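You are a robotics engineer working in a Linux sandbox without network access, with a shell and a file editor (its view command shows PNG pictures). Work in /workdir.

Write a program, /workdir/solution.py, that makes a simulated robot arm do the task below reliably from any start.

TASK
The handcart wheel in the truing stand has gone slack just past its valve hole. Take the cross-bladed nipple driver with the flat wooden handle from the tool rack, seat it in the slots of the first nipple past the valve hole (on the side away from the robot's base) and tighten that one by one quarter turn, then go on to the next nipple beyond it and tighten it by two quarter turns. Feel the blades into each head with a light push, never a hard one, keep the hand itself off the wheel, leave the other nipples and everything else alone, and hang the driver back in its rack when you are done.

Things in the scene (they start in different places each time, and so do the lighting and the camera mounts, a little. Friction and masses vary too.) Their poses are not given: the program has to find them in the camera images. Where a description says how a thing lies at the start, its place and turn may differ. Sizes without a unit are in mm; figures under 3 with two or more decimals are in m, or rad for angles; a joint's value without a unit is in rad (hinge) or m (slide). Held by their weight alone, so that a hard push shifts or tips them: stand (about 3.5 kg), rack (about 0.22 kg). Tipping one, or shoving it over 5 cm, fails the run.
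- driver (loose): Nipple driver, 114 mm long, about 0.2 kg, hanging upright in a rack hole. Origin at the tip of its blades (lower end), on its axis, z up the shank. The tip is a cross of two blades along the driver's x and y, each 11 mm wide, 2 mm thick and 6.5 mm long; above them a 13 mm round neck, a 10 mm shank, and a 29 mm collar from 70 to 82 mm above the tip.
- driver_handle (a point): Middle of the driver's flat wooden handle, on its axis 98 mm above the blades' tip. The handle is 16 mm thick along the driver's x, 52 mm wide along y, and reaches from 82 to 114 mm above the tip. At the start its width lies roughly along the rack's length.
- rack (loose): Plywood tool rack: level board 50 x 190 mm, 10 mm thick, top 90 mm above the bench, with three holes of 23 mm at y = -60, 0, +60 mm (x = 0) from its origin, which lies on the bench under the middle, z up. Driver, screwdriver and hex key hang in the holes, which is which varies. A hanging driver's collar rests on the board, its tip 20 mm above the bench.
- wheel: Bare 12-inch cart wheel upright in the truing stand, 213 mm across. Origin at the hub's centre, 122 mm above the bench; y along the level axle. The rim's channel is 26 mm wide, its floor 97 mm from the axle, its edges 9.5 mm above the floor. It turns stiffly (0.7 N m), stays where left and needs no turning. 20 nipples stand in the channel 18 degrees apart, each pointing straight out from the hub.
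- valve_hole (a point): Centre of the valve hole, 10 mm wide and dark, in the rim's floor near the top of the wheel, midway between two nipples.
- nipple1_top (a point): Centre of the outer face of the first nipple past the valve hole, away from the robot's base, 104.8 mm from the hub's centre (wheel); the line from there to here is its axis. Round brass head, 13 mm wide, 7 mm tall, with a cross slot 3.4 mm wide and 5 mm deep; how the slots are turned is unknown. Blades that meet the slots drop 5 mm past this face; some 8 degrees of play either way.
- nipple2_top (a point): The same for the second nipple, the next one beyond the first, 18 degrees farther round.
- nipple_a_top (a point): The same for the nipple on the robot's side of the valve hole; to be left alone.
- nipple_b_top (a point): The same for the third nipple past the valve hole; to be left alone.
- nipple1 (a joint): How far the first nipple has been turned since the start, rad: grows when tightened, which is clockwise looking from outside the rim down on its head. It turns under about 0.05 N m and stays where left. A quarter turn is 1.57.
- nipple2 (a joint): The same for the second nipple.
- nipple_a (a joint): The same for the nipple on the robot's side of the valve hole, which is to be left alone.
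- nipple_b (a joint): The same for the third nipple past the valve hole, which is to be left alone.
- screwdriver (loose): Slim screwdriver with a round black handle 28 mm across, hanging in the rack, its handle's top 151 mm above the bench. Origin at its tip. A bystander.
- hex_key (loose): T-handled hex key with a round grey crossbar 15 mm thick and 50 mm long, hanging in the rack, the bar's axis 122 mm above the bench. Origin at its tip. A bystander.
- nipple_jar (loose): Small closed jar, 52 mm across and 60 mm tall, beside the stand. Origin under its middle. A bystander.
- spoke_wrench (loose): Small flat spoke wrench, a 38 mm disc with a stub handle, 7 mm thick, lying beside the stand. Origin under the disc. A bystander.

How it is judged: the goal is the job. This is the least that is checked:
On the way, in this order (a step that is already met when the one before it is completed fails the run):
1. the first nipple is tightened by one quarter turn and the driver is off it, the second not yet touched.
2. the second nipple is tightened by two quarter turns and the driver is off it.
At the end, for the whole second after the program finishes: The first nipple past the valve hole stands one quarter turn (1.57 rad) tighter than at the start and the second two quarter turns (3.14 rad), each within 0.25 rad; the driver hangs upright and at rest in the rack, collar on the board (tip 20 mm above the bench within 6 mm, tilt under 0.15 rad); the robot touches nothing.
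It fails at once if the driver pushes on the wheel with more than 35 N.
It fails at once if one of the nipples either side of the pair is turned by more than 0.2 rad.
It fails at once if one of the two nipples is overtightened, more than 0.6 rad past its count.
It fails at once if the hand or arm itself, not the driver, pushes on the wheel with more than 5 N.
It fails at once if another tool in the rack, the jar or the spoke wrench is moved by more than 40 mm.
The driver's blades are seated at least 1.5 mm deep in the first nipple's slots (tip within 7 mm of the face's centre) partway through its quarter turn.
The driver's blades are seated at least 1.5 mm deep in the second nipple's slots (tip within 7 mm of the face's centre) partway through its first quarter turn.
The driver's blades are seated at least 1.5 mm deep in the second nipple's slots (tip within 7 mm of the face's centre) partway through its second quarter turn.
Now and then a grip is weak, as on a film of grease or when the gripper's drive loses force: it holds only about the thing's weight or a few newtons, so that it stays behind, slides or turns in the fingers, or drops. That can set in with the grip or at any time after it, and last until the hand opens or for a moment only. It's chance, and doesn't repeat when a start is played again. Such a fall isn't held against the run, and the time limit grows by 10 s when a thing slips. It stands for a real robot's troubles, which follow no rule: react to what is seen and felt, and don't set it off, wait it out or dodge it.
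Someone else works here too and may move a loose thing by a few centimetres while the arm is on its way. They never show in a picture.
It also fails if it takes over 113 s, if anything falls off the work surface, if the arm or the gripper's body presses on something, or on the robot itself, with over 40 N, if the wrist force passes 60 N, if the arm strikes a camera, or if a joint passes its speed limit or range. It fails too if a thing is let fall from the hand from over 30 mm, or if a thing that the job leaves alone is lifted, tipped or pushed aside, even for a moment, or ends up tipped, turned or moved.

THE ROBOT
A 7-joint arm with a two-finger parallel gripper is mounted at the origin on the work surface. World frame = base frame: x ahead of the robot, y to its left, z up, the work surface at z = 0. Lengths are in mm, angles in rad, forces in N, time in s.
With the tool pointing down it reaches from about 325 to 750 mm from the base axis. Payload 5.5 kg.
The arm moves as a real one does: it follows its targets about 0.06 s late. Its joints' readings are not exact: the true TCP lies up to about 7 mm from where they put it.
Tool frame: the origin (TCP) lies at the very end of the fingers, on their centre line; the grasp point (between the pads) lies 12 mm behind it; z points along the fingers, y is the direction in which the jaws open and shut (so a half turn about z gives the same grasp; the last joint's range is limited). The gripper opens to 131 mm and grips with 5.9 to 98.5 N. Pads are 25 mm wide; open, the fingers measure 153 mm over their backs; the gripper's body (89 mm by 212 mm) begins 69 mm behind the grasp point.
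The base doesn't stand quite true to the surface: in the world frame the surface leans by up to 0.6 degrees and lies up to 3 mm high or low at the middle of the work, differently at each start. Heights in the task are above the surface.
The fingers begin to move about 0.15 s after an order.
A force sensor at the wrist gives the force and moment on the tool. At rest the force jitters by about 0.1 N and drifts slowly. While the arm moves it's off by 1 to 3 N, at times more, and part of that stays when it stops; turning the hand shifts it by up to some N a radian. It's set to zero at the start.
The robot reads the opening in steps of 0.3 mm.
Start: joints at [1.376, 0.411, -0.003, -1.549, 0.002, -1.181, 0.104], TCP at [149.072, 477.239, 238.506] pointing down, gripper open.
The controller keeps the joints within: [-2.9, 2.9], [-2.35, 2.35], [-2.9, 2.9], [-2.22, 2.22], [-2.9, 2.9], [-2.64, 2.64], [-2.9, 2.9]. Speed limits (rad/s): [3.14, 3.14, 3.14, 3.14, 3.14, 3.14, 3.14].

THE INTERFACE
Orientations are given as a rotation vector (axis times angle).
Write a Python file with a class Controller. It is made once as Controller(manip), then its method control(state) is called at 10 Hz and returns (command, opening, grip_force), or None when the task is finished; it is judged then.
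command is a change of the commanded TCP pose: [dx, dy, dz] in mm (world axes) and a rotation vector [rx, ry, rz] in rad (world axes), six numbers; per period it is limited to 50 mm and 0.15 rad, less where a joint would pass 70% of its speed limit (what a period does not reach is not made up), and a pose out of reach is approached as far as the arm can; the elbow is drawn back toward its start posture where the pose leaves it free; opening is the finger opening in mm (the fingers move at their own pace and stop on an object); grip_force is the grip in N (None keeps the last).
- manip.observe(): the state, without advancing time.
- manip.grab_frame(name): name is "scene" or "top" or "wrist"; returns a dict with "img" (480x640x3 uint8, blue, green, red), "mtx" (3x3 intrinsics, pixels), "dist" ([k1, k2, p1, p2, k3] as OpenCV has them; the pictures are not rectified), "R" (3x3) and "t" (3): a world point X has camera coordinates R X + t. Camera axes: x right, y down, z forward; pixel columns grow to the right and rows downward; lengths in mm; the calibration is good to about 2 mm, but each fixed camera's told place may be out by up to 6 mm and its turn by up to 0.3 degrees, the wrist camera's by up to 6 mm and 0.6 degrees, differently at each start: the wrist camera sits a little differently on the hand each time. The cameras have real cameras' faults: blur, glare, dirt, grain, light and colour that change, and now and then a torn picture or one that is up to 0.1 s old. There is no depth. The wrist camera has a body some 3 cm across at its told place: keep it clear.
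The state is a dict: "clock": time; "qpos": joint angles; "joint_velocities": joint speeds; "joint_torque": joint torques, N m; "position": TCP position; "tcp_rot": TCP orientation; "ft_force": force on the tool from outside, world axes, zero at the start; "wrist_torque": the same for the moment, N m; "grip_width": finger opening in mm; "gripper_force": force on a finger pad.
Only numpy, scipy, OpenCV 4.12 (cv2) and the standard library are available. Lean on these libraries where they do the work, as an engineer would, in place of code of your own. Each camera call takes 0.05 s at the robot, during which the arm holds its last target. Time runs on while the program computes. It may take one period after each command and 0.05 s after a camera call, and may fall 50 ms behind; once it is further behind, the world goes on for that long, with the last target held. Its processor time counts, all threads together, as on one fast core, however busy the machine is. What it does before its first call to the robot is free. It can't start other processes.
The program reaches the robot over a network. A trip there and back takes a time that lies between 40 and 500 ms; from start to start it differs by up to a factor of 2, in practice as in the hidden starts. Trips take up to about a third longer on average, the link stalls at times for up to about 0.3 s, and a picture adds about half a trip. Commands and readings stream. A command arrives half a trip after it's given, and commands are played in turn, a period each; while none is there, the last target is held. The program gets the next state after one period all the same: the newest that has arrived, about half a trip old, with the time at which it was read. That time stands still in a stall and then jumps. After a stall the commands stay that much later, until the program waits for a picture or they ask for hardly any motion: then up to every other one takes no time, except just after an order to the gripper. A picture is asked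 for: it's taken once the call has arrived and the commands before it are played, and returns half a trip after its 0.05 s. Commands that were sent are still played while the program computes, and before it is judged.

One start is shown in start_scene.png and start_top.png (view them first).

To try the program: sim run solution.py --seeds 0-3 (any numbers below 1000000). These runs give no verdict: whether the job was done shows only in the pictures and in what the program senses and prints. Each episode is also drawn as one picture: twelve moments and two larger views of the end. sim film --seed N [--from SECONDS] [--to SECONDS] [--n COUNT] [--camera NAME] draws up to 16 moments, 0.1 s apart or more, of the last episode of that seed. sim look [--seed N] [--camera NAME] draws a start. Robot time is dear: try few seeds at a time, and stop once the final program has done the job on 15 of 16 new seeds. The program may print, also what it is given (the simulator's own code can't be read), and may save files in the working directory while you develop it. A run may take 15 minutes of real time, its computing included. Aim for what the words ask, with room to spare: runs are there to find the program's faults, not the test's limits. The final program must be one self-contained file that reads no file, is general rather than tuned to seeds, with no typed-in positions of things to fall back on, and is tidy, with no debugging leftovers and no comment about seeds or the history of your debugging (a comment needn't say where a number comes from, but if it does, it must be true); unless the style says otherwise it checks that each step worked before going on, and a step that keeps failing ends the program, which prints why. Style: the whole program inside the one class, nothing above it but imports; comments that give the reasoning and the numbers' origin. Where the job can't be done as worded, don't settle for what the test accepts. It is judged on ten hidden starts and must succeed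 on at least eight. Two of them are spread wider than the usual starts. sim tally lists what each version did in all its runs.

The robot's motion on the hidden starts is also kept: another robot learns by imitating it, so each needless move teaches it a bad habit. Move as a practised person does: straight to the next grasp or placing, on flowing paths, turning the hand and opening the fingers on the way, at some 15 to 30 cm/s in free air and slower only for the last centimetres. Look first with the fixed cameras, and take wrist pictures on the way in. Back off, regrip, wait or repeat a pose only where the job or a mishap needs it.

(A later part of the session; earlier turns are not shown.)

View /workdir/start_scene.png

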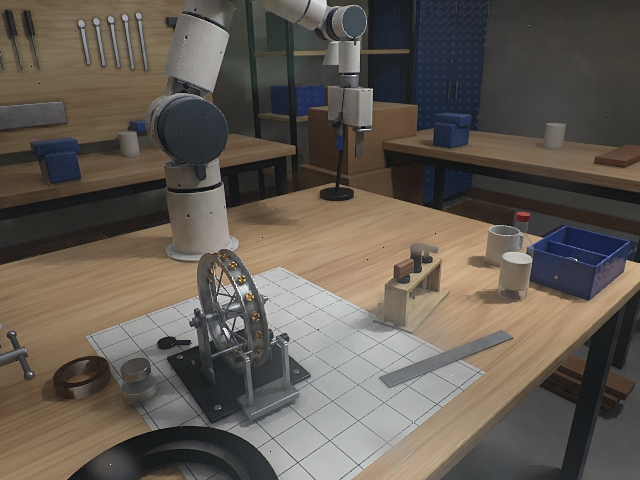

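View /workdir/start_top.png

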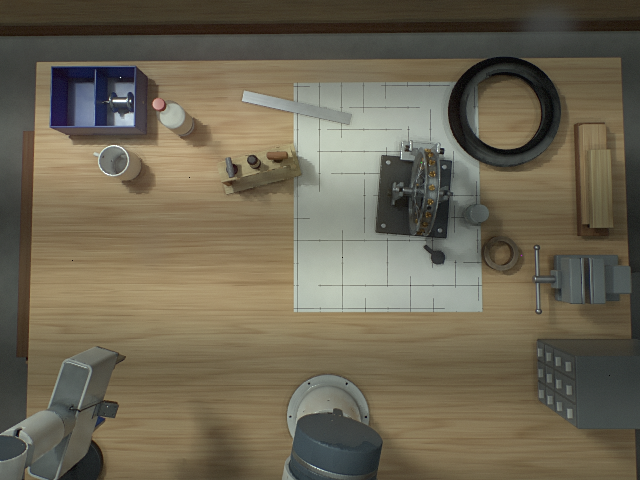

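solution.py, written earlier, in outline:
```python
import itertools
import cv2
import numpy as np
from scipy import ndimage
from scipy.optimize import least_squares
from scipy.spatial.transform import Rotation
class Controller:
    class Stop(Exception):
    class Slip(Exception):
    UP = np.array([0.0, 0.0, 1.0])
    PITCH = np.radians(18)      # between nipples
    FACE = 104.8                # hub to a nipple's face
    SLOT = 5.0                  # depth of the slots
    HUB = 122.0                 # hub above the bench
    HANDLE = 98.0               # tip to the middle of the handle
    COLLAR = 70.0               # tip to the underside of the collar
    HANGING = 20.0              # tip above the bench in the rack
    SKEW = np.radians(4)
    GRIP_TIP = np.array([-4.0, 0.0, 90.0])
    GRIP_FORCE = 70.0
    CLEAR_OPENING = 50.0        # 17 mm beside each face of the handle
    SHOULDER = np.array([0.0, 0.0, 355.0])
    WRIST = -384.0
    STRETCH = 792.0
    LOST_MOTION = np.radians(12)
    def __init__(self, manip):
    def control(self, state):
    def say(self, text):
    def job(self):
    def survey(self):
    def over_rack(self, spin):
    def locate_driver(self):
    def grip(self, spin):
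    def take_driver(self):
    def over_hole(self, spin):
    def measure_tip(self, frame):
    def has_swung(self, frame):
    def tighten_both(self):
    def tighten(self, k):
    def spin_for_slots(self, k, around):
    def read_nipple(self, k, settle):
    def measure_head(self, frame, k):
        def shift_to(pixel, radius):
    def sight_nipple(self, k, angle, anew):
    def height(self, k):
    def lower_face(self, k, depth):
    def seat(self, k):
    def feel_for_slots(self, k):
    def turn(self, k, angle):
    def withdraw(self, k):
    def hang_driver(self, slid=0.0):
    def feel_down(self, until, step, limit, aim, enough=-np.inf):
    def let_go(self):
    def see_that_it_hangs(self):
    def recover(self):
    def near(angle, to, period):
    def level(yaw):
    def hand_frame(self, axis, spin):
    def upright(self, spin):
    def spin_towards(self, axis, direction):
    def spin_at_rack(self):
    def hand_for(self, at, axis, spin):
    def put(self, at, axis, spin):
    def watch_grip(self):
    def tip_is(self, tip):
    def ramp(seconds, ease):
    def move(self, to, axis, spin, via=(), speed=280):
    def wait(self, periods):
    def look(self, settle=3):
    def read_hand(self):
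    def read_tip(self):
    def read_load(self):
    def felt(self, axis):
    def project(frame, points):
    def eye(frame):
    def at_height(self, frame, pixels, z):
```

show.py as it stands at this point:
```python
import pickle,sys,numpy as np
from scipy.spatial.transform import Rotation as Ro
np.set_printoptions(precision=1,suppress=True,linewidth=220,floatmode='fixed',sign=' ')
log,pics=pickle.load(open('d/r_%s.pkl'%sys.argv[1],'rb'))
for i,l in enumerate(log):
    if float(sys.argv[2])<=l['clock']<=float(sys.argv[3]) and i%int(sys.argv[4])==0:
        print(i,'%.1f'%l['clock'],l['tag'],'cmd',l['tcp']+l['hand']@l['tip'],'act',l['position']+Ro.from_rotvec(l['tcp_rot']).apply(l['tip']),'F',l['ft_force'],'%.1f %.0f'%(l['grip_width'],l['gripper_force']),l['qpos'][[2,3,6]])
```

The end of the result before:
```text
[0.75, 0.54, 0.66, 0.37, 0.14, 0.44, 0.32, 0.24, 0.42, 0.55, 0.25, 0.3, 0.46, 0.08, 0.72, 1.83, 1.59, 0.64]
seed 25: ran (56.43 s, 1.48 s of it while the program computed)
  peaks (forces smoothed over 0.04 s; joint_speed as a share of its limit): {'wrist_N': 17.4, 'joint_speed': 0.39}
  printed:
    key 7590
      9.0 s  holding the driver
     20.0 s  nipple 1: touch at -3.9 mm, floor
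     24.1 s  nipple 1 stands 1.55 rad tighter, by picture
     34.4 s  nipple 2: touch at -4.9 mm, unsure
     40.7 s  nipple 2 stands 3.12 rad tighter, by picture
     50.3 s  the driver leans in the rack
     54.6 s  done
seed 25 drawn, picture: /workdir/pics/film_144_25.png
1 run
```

```bash
cd /workdir && cp solution.py v6.py && sim run solution.py --seeds 100-107
```

```text
seed 100: ran (55.91 s, 0.88 s of it while the program computed)
  peaks (forces smoothed over 0.04 s; joint_speed as a share of its limit): {'wrist_N': 12.88, 'joint_speed': 0.37}
  printed:
      8.7 s  holding the driver
     22.1 s  nipple 1: touch at -4.8 mm, floor
     26.2 s  nipple 1 stands 1.54 rad tighter, by picture
     36.7 s  nipple 2: touch at -5.0 mm, floor
     43.0 s  nipple 2 stands 3.17 rad tighter, by picture
     54.0 s  done
seed 101: ran (53.29 s, 0.75 s of it while the program computed)
  peaks (forces smoothed over 0.04 s; joint_speed as a share of its limit): {'wrist_N': 15.17, 'joint_speed': 0.38}
  printed:
      8.8 s  holding the driver
     20.9 s  nipple 1: touch at -3.7 mm, floor
     25.1 s  nipple 1 stands 1.61 rad tighter, by picture
     34.8 s  nipple 2: touch at -4.1 mm, floor
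     41.1 s  nipple 2 stands 3.16 rad tighter, by picture
     51.5 s  done
seed 102: ran (52.24 s, 0.86 s of it while the program computed)
  peaks (forces smoothed over 0.04 s; joint_speed as a share of its limit): {'wrist_N': 12.19, 'joint_speed': 0.41}
  printed:
      8.0 s  holding the driver
     20.2 s  nipple 1: touch at -6.8 mm, floor
     24.3 s  nipple 1 stands 1.62 rad tighter, by picture
     34.6 s  nipple 2: touch at -4.8 mm, floor
     40.9 s  nipple 2 stands 3.14 rad tighter, by picture
     50.6 s  done
seed 103: ran (55.02 s, 0.85 s of it while the program computed)
  peaks (forces smoothed over 0.04 s; joint_speed as a share of its limit): {'wrist_N': 17.01, 'joint_speed': 0.36}
  printed:
      9.4 s  holding the driver
     22.3 s  nipple 1: touch at -5.6 mm, floor
     26.4 s  nipple 1 stands 1.57 rad tighter, by picture
     36.2 s  nipple 2: touch at -4.1 mm, unsure
     42.6 s  nipple 2 stands 3.14 rad tighter, by picture
     53.2 s  done
seed 104: ran (52.48 s, 0.8 s of it while the program computed)
  peaks (forces smoothed over 0.04 s; joint_speed as a share of its limit): {'wrist_N': 14.79, 'joint_speed': 0.47}
  printed:
      7.8 s  holding the driver
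     20.8 s  nipple 1: touch at -7.4 mm, floor
     24.9 s  nipple 1 stands 1.52 rad tighter, by picture
     34.5 s  nipple 2: touch at -5.5 mm, floor
     40.8 s  nipple 2 stands 3.14 rad tighter, by picture
     50.9 s  done
seed 105: ran (83.09 s, 0.95 s of it while the program computed)
  peaks (forces smoothed over 0.04 s; joint_speed as a share of its limit): {'wrist_N': 12.52, 'joint_speed': 0.52}
  printed:
      7.7 s  the fingers are empty
     13.6 s  holding the driver
     24.5 s  nipple 1: touch at -5.0 mm, floor
     28.6 s  the grip has been weak
     31.1 s  the driver has shifted in the fingers
     50.1 s  holding the driver
     66.0 s  nipple 2: touch at -5.6 mm, floor
     72.3 s  nipple 2 stands 3.13 rad tighter, by picture
     81.5 s  done
seed 106: ran (53.97 s, 0.85 s of it while the program computed)
  peaks (forces smoothed over 0.04 s; joint_speed as a share of its limit): {'wrist_N': 15.65, 'joint_speed': 0.45}
  printed:
      8.6 s  holding the driver
     21.9 s  nipple 1: touch at -7.7 mm, floor
     26.1 s  nipple 1 stands 1.55 rad tighter, by picture
     34.6 s  nipple 2: touch at -4.0 mm, unsure
     41.0 s  nipple 2 stands 3.15 rad tighter, by picture
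     52.4 s  done
seed 107: ran (52.88 s, 0.74 s of it while the program computed)
  peaks (forces smoothed over 0.04 s; joint_speed as a share of its limit): {'wrist_N': 17.36, 'joint_speed': 0.52}
  printed:
      9.2 s  holding the driver
     21.3 s  nipple 1: touch at -5.4 mm, floor
     25.4 s  nipple 1 stands 1.58 rad tighter, by picture
     35.0 s  nipple 2: touch at -4.8 mm, unsure
     41.3 s  nipple 2 stands 3.17 rad tighter, by picture
     51.2 s  done
seed 100 drawn, picture: /workdir/pics/film_152_100.png
seed 101 drawn, picture: /workdir/pics/film_152_101.png
seed 102 drawn, picture: /workdir/pics/film_152_102.png
seed 103 drawn, picture: /workdir/pics/film_152_103.png
seed 104 drawn, picture: /workdir/pics/film_152_104.png
seed 105 drawn, picture: /workdir/pics/film_152_105.png
seed 106 drawn, picture: /workdir/pics/film_152_106.png
seed 107 drawn, picture: /workdir/pics/film_152_107.png
8 run
```

```bash
cd /workdir && sim run solution.py --seeds 108-115
```

```bash
cd /workdir && sim film --seed 105 --from 22 --to 60 --n 16 --camera wrist
```

```text
seed 108: ran (13.32 s, 0.81 s of it while the program computed)
  peaks (forces smoothed over 0.04 s; joint_speed as a share of its limit): {'wrist_N': 3.62, 'joint_speed': 0.71}
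  printed:
    Stopped: the wrist camera cannot place the driver's handle
seed 109: ran (51.8 s, 0.83 s of it while the program computed)
  peaks (forces smoothed over 0.04 s; joint_speed as a share of its limit): {'wrist_N': 14.48, 'joint_speed': 0.36}
  printed:
      9.0 s  holding the driver
     20.4 s  nipple 1: touch at -3.7 mm, floor
     24.5 s  nipple 1 stands 1.57 rad tighter, by picture
     33.3 s  nipple 2: touch at -3.8 mm, unsure
     39.6 s  nipple 2 stands 3.10 rad tighter, by picture
     50.1 s  done
seed 110: ran (54.38 s, 0.9 s of it while the program computed)
  peaks (forces smoothed over 0.04 s; joint_speed as a share of its limit): {'wrist_N': 13.28, 'joint_speed': 0.35}
  printed:
      8.3 s  holding the driver
     21.2 s  nipple 1: touch at -6.1 mm, floor
     25.4 s  nipple 1 stands 1.56 rad tighter, by picture
     35.4 s  nipple 2: touch at -4.1 mm, floor
     41.8 s  nipple 2 stands 3.12 rad tighter, by picture
     52.7 s  done
seed 111: ran (100.95 s, 0.92 s of it while the program computed)
  peaks (forces smoothed over 0.04 s; joint_speed as a share of its limit): {'wrist_N': 18.31, 'joint_speed': 0.33}
  printed:
      9.5 s  holding the driver
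     14.5 s  the slots of nipple 1 do not show
     16.5 s  the slots of nipple 1 do not show
     22.3 s  nipple 1: touch at 1.9 mm, face
     29.9 s  nipple 1: the blades have dropped in
     31.3 s  nipple 1 does not follow the blades
     32.5 s  nipple 1 stands -0.11 rad tighter, by picture
     32.5 s  nipple 1 will not come to its count; the driver may have moved in the fingers
     55.7 s  holding the driver
     69.1 s  nipple 1: touch at -5.7 mm, floor
     73.3 s  nipple 1 stands 1.58 rad tighter, by picture
     82.2 s  nipple 2: touch at -3.7 mm, floor
     88.5 s  nipple 2 stands 3.10 rad tighter, by picture
     99.1 s  done
seed 112: ran (12.54 s, 0.86 s of it while the program computed)
  peaks (forces smoothed over 0.04 s; joint_speed as a share of its limit): {'wrist_N': 2.43, 'joint_speed': 0.22}
  printed:
    Stopped: the wrist camera cannot place the driver's handle
seed 113: ran (53.27 s, 0.82 s of it while the program computed)
  peaks (forces smoothed over 0.04 s; joint_speed as a share of its limit): {'wrist_N': 12.18, 'joint_speed': 0.58}
  printed:
      8.8 s  holding the driver
     21.2 s  nipple 1: touch at -5.2 mm, floor
     25.3 s  nipple 1 stands 1.55 rad tighter, by picture
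     34.1 s  nipple 2: touch at -4.3 mm, unsure
     40.5 s  nipple 2 stands 3.13 rad tighter, by picture
     51.5 s  done
seed 114: ran (54.18 s, 0.85 s of it while the program computed)
  peaks (forces smoothed over 0.04 s; joint_speed as a share of its limit): {'wrist_N': 15.51, 'joint_speed': 0.39}
  printed:
      9.1 s  holding the driver
     20.6 s  nipple 1: touch at -3.4 mm, floor
     24.7 s  nipple 1 stands 1.58 rad tighter, by picture
     35.5 s  nipple 2: touch at -5.1 mm, floor
     41.8 s  nipple 2 stands 3.11 rad tighter, by picture
     52.4 s  done
seed 115: ran (54.18 s, 0.84 s of it while the program computed)
  peaks (forces smoothed over 0.04 s; joint_speed as a share of its limit): {'wrist_N': 21.46, 'joint_speed': 0.42}
  printed:
      9.0 s  holding the driver
     20.7 s  nipple 1: touch at -4.1 mm, floor
     24.8 s  nipple 1 stands 1.59 rad tighter, by picture
     35.0 s  nipple 2: touch at -4.4 mm, floor
     41.3 s  nipple 2 stands 3.15 rad tighter, by picture
     52.3 s  done
seed 108 drawn, picture: /workdir/pics/film_160_108.png
seed 109 drawn, picture: /workdir/pics/film_160_109.png
seed 110 drawn, picture: /workdir/pics/film_160_110.png
seed 111 drawn, picture: /workdir/pics/film_160_111.png
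seed 112 drawn, picture: /workdir/pics/film_160_112.png
seed 113 drawn, picture: /workdir/pics/film_160_113.png
seed 114 drawn, picture: /workdir/pics/film_160_114.png
seed 115 drawn, picture: /workdir/pics/film_160_115.png
8 run
```

```text
picture: /workdir/pics/part_8_105.png
```

```bash
cd /workdir && cat > early2.txt <<'E'
    def fit_handle(s,views,yaw,h,doubt):
        r=super().fit_handle(views,yaw,h,doubt); print('fit',len(views),r,h); return r
    def spot_handle(s,f,g,yaw):
        r=super().spot_handle(f,g,yaw); print('spot',g,yaw,r); return r
E
cat early.txt >> early2.txt; python3 mkdev.py early2.txt; sim run dev.py --seeds 108,112
cat > early3.txt <<'E'
    def seat(s,k):
        raise s.Stop('enough')
        yield
E
python3 mkdev.py early3.txt; sim run dev.py --seeds 111
```

View /workdir/pics/film_160_108.png

View /workdir/pics/film_160_112.png

```text
seed 108: ran (10.37 s, 0.81 s of it while the program computed)
  peaks (forces smoothed over 0.04 s; joint_speed as a share of its limit): {'wrist_N': 3.33, 'joint_speed': 0.71}
  printed:
    key 665
    spot [627.5 292.5  20. ] 1.9198621771937625 (array([620.5       , 293.        , 118.        ,   1.91986218]), np.True_)
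    spot [620.5 293.   20. ] 1.9198621771937625 (array([630.        , 286.        , 118.        ,   1.91986218]), np.True_)
    fit 2 (array([630.60175524, 286.17912739, 117.88553311,   1.88800094]), np.False_) 118.0
    spot [630. 286.  20.] 1.9198621771937625 (array([629.        , 294.        , 118.        ,   1.91986218]), np.True_)
    fit 2 (array([628.73518743, 292.28448981, 111.5226591 ,   1.88450887]), np.False_) 118.0
    spot [629. 294.  20.] 1.9198621771937625 (array([628.        , 294.5       , 118.        ,   1.91986218]), np.True_)
    fit 2 (array([628.68093923, 293.10027796, 112.43111666,   1.87517023]), np.True_) 118.0
    Stopped: located [628.68093923 293.10027796  14.43111666]
seed 112: ran (12.82 s, 1.07 s of it while the program computed)
  peaks (forces smoothed over 0.04 s; joint_speed as a share of its limit): {'wrist_N': 4.08, 'joint_speed': 0.22}
  printed:
    key 6030
    spot [457.5 347.5  20. ] 1.3962634015954638 (array([452.        , 348.        , 118.        ,   1.60570291]), np.True_)
    spot [452. 348.  20.] 1.3962634015954638 (array([458.5       , 345.5       , 118.        ,   1.60570291]), np.True_)
    fit 2 (array([461.81789593, 339.59580619,  97.01569807,   1.49644452]), np.False_) 118.0
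    spot [458.5 345.5  20. ] 1.6057029118347834 (array([462.        , 343.        , 118.        ,   1.60570291]), np.True_)
    fit 2 (array([460.82923638, 341.10061452, 107.65702584,   1.5935213 ]), np.False_) 118.0
    spot [462. 343.  20.] 1.6057029118347834 (array([458.        , 345.        , 118.        ,   1.60570291]), np.True_)
    fit 2 (array([460.71636485, 342.3937509 , 107.21312686,   1.59488976]), np.False_) 118.0
    spot [458. 345.  20.] 1.6057029118347834 (array([451.        , 347.        , 118.        ,   1.50098316]), np.True_)
    fit 2 (array([461.92394535, 339.80550224,  92.65721688,   1.50539197]), np.False_) 118.0
    spot [451. 347.  20.] 1.6057029118347834 (array([457.5       , 346.        , 118.        ,   1.60570291]), np.True_)
    fit 2 (array([463.04251041, 338.71421803,  89.68829496,   1.49017765]), np.False_) 118.0
    Stopped: the wrist camera cannot place the driver's handle
seed 108 drawn, picture: /workdir/pics/film_162_108.png
seed 112 drawn, picture: /workdir/pics/film_162_112.png
2 run
seed 111: ran (15.84 s, 0.79 s of it while the program computed)
  peaks (forces smoothed over 0.04 s; joint_speed as a share of its limit): {'wrist_N': 3.72, 'joint_speed': 0.3}
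  printed:
    key 4265
      9.7 s  holding the driver
    Stopped: enough
seed 111 drawn, picture: /workdir/pics/film_163_111.png
1 run
```

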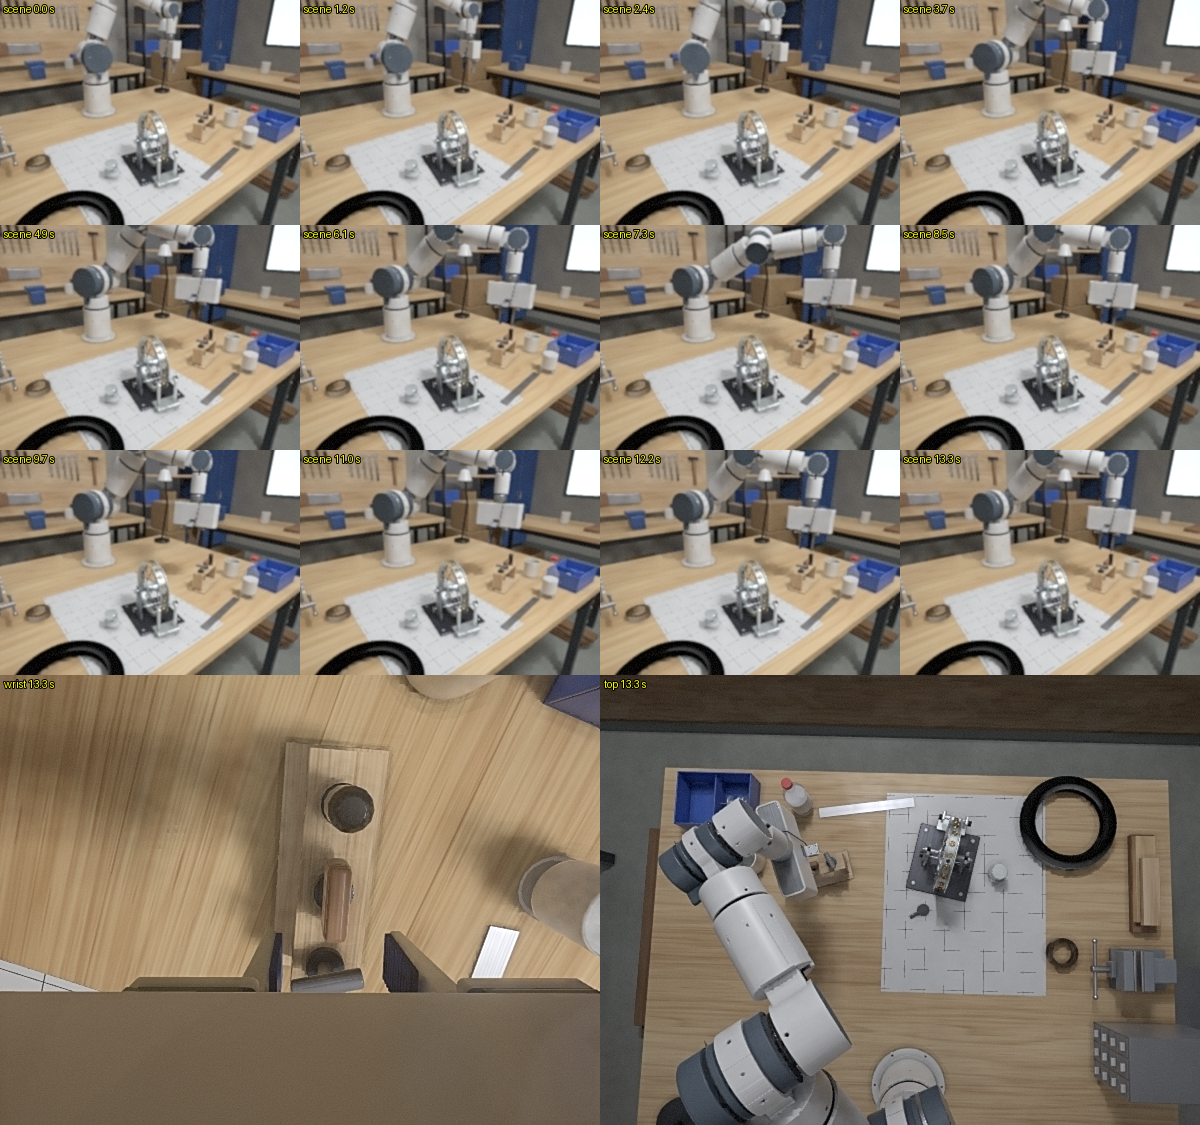

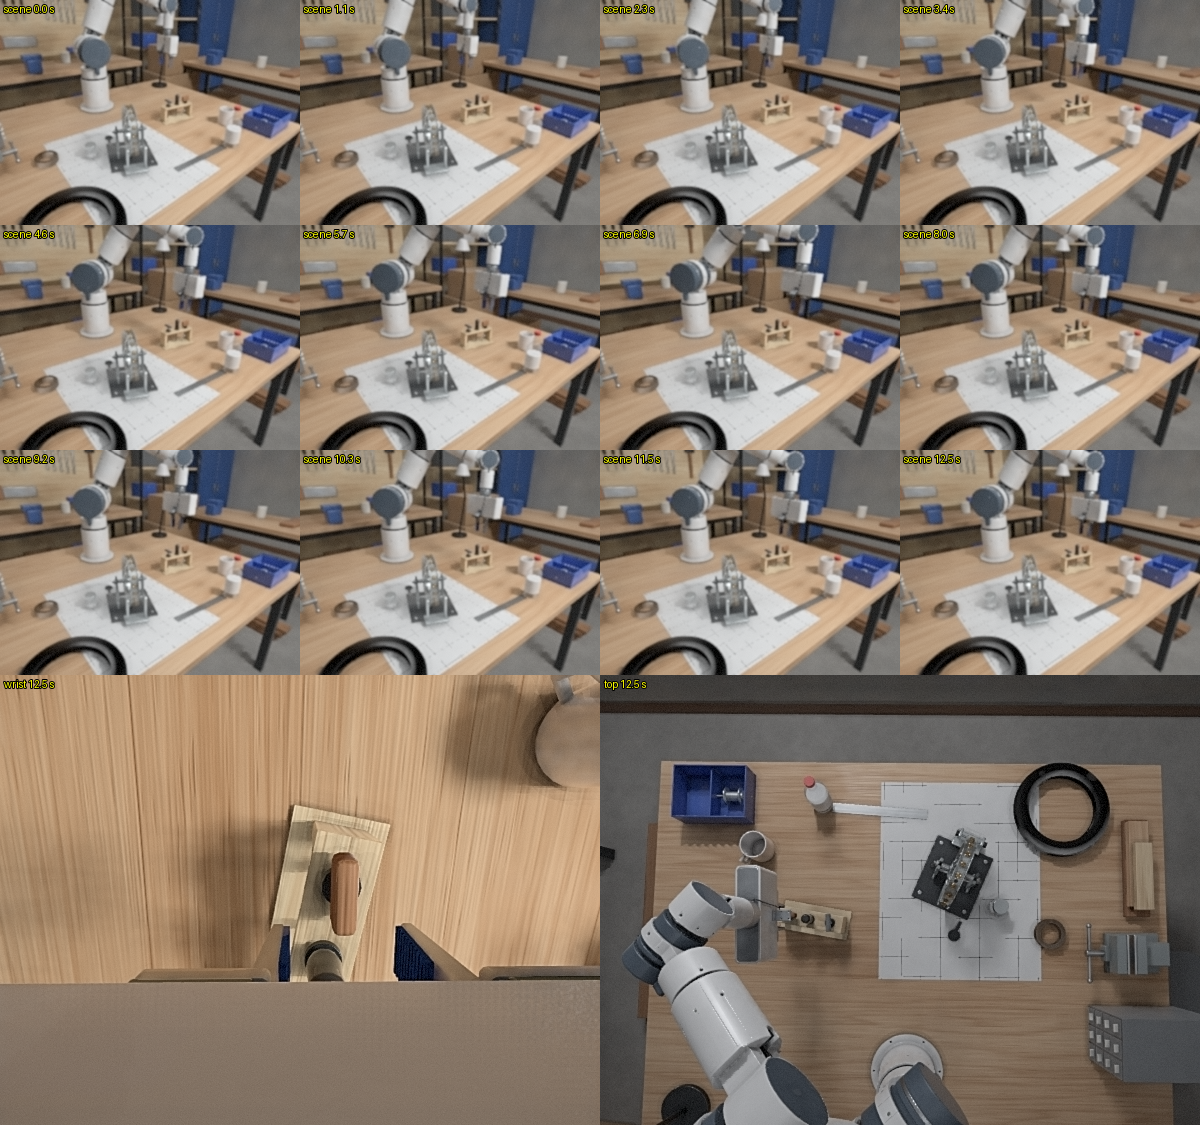

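```bash
cd /workdir && cat > t23.py <<'E'
import pickle,sys,numpy as np,cv2
from solution import Controller as C
ims=[]
for key in sys.argv[1:]:
    log,pics=pickle.load(open('d/r_%s.pkl'%key,'rb'))
    P=[p for p in pics if 'locate' in p['where']][:4]
    for p in P:
        c=C(None); x=p['hand'][:,0]; spin=np.arctan2(x[1],x[0])
        hd,seen=c.spot_handle(p,p['home'],spin)
        E=[]; old=c.edges
        def edges(*a): r=old(*a); E.append(r); return r
        c.edges=edges
        h,ok=c.fit_handle([(p,hd)],spin,112,0.3)
        u,v=c.project(p,hd[:3]).astype(int); S=3.5
        im=cv2.resize(p['img'][v-60:v+60,u-55:u+55],None,fx=S,fy=S,interpolation=cv2.INTER_CUBIC)
        for pts,col in ((E[-1],(0,255,0)),(c.handle_sides(p,h)[0],(255,0,255))):
            for q in pts: cv2.circle(im,(int((q[0]-u+55.5)*S),int((q[1]-v+60.5)*S)),1,col,-1)
        ims.append(im)
cv2.imwrite('z2.png',np.vstack([np.hstack(ims[i:i+4]) for i in range(0,len(ims),4)]))
E
python3 t23.py 665 6030; ls d | wc -l; ls d | head -100 | tr '\n' ' '; ls *.py
```

View /workdir/z2.png

```text
49
F.pkl e2_1492.pkl e2_1527.pkl e2_1587.pkl e2_482.pkl e2_492.pkl e2_527.pkl e2_587.pkl e2_670.pkl ex1.pkl p0_863.pkl p10_2563.pkl p11_2557.pkl p1_1046.pkl p2_1042.pkl p3_1045.pkl p4_1047.pkl p5_1776.pkl p6_1779.pkl p7_1773.pkl p8_1782.pkl p9_2560.pkl r_100.pkl r_2359.pkl r_2550.pkl r_2641.pkl r_2805.pkl r_3343.pkl r_3971.pkl r_408.pkl r_420.pkl r_4265.pkl r_437.pkl r_4926.pkl r_543.pkl r_5446.pkl r_6030.pkl r_6168.pkl r_6391.pkl r_665.pkl r_6842.pkl r_6844.pkl r_7553.pkl r_7590.pkl r_7864.pkl r_8044.pkl r_9352.pkl r_9442.pkl r_9813.pkl a.py
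dev.py
edit.py
edit10.py
edit11.py
edit12.py
edit13.py
edit14.py
edit15.py
edit16.py
edit17.py
edit18.py
edit19.py
edit2.py
edit3.py
edit4.py
edit5.py
edit6.py
edit7.py
edit8.py
edit9.py
ex1.py
ex2.py
ex3.py
ex4.py
kin.py
mkdev.py
mont.py
nk.py
plot.py
probe.py
probe2.py
pv.py
show.py
solution.py
t10.py
t11.py
t12.py
t20.py
t21.py
t22.py
t23.py
t3.py
t4.py
t5.py
t6.py
t7.py
t8.py
t9.py
th.py
thd.py
tj.py
tn.py
v2_mid.py
v3.py
v4.py
v5.py
v6.py
vis.py
wheels.py
```

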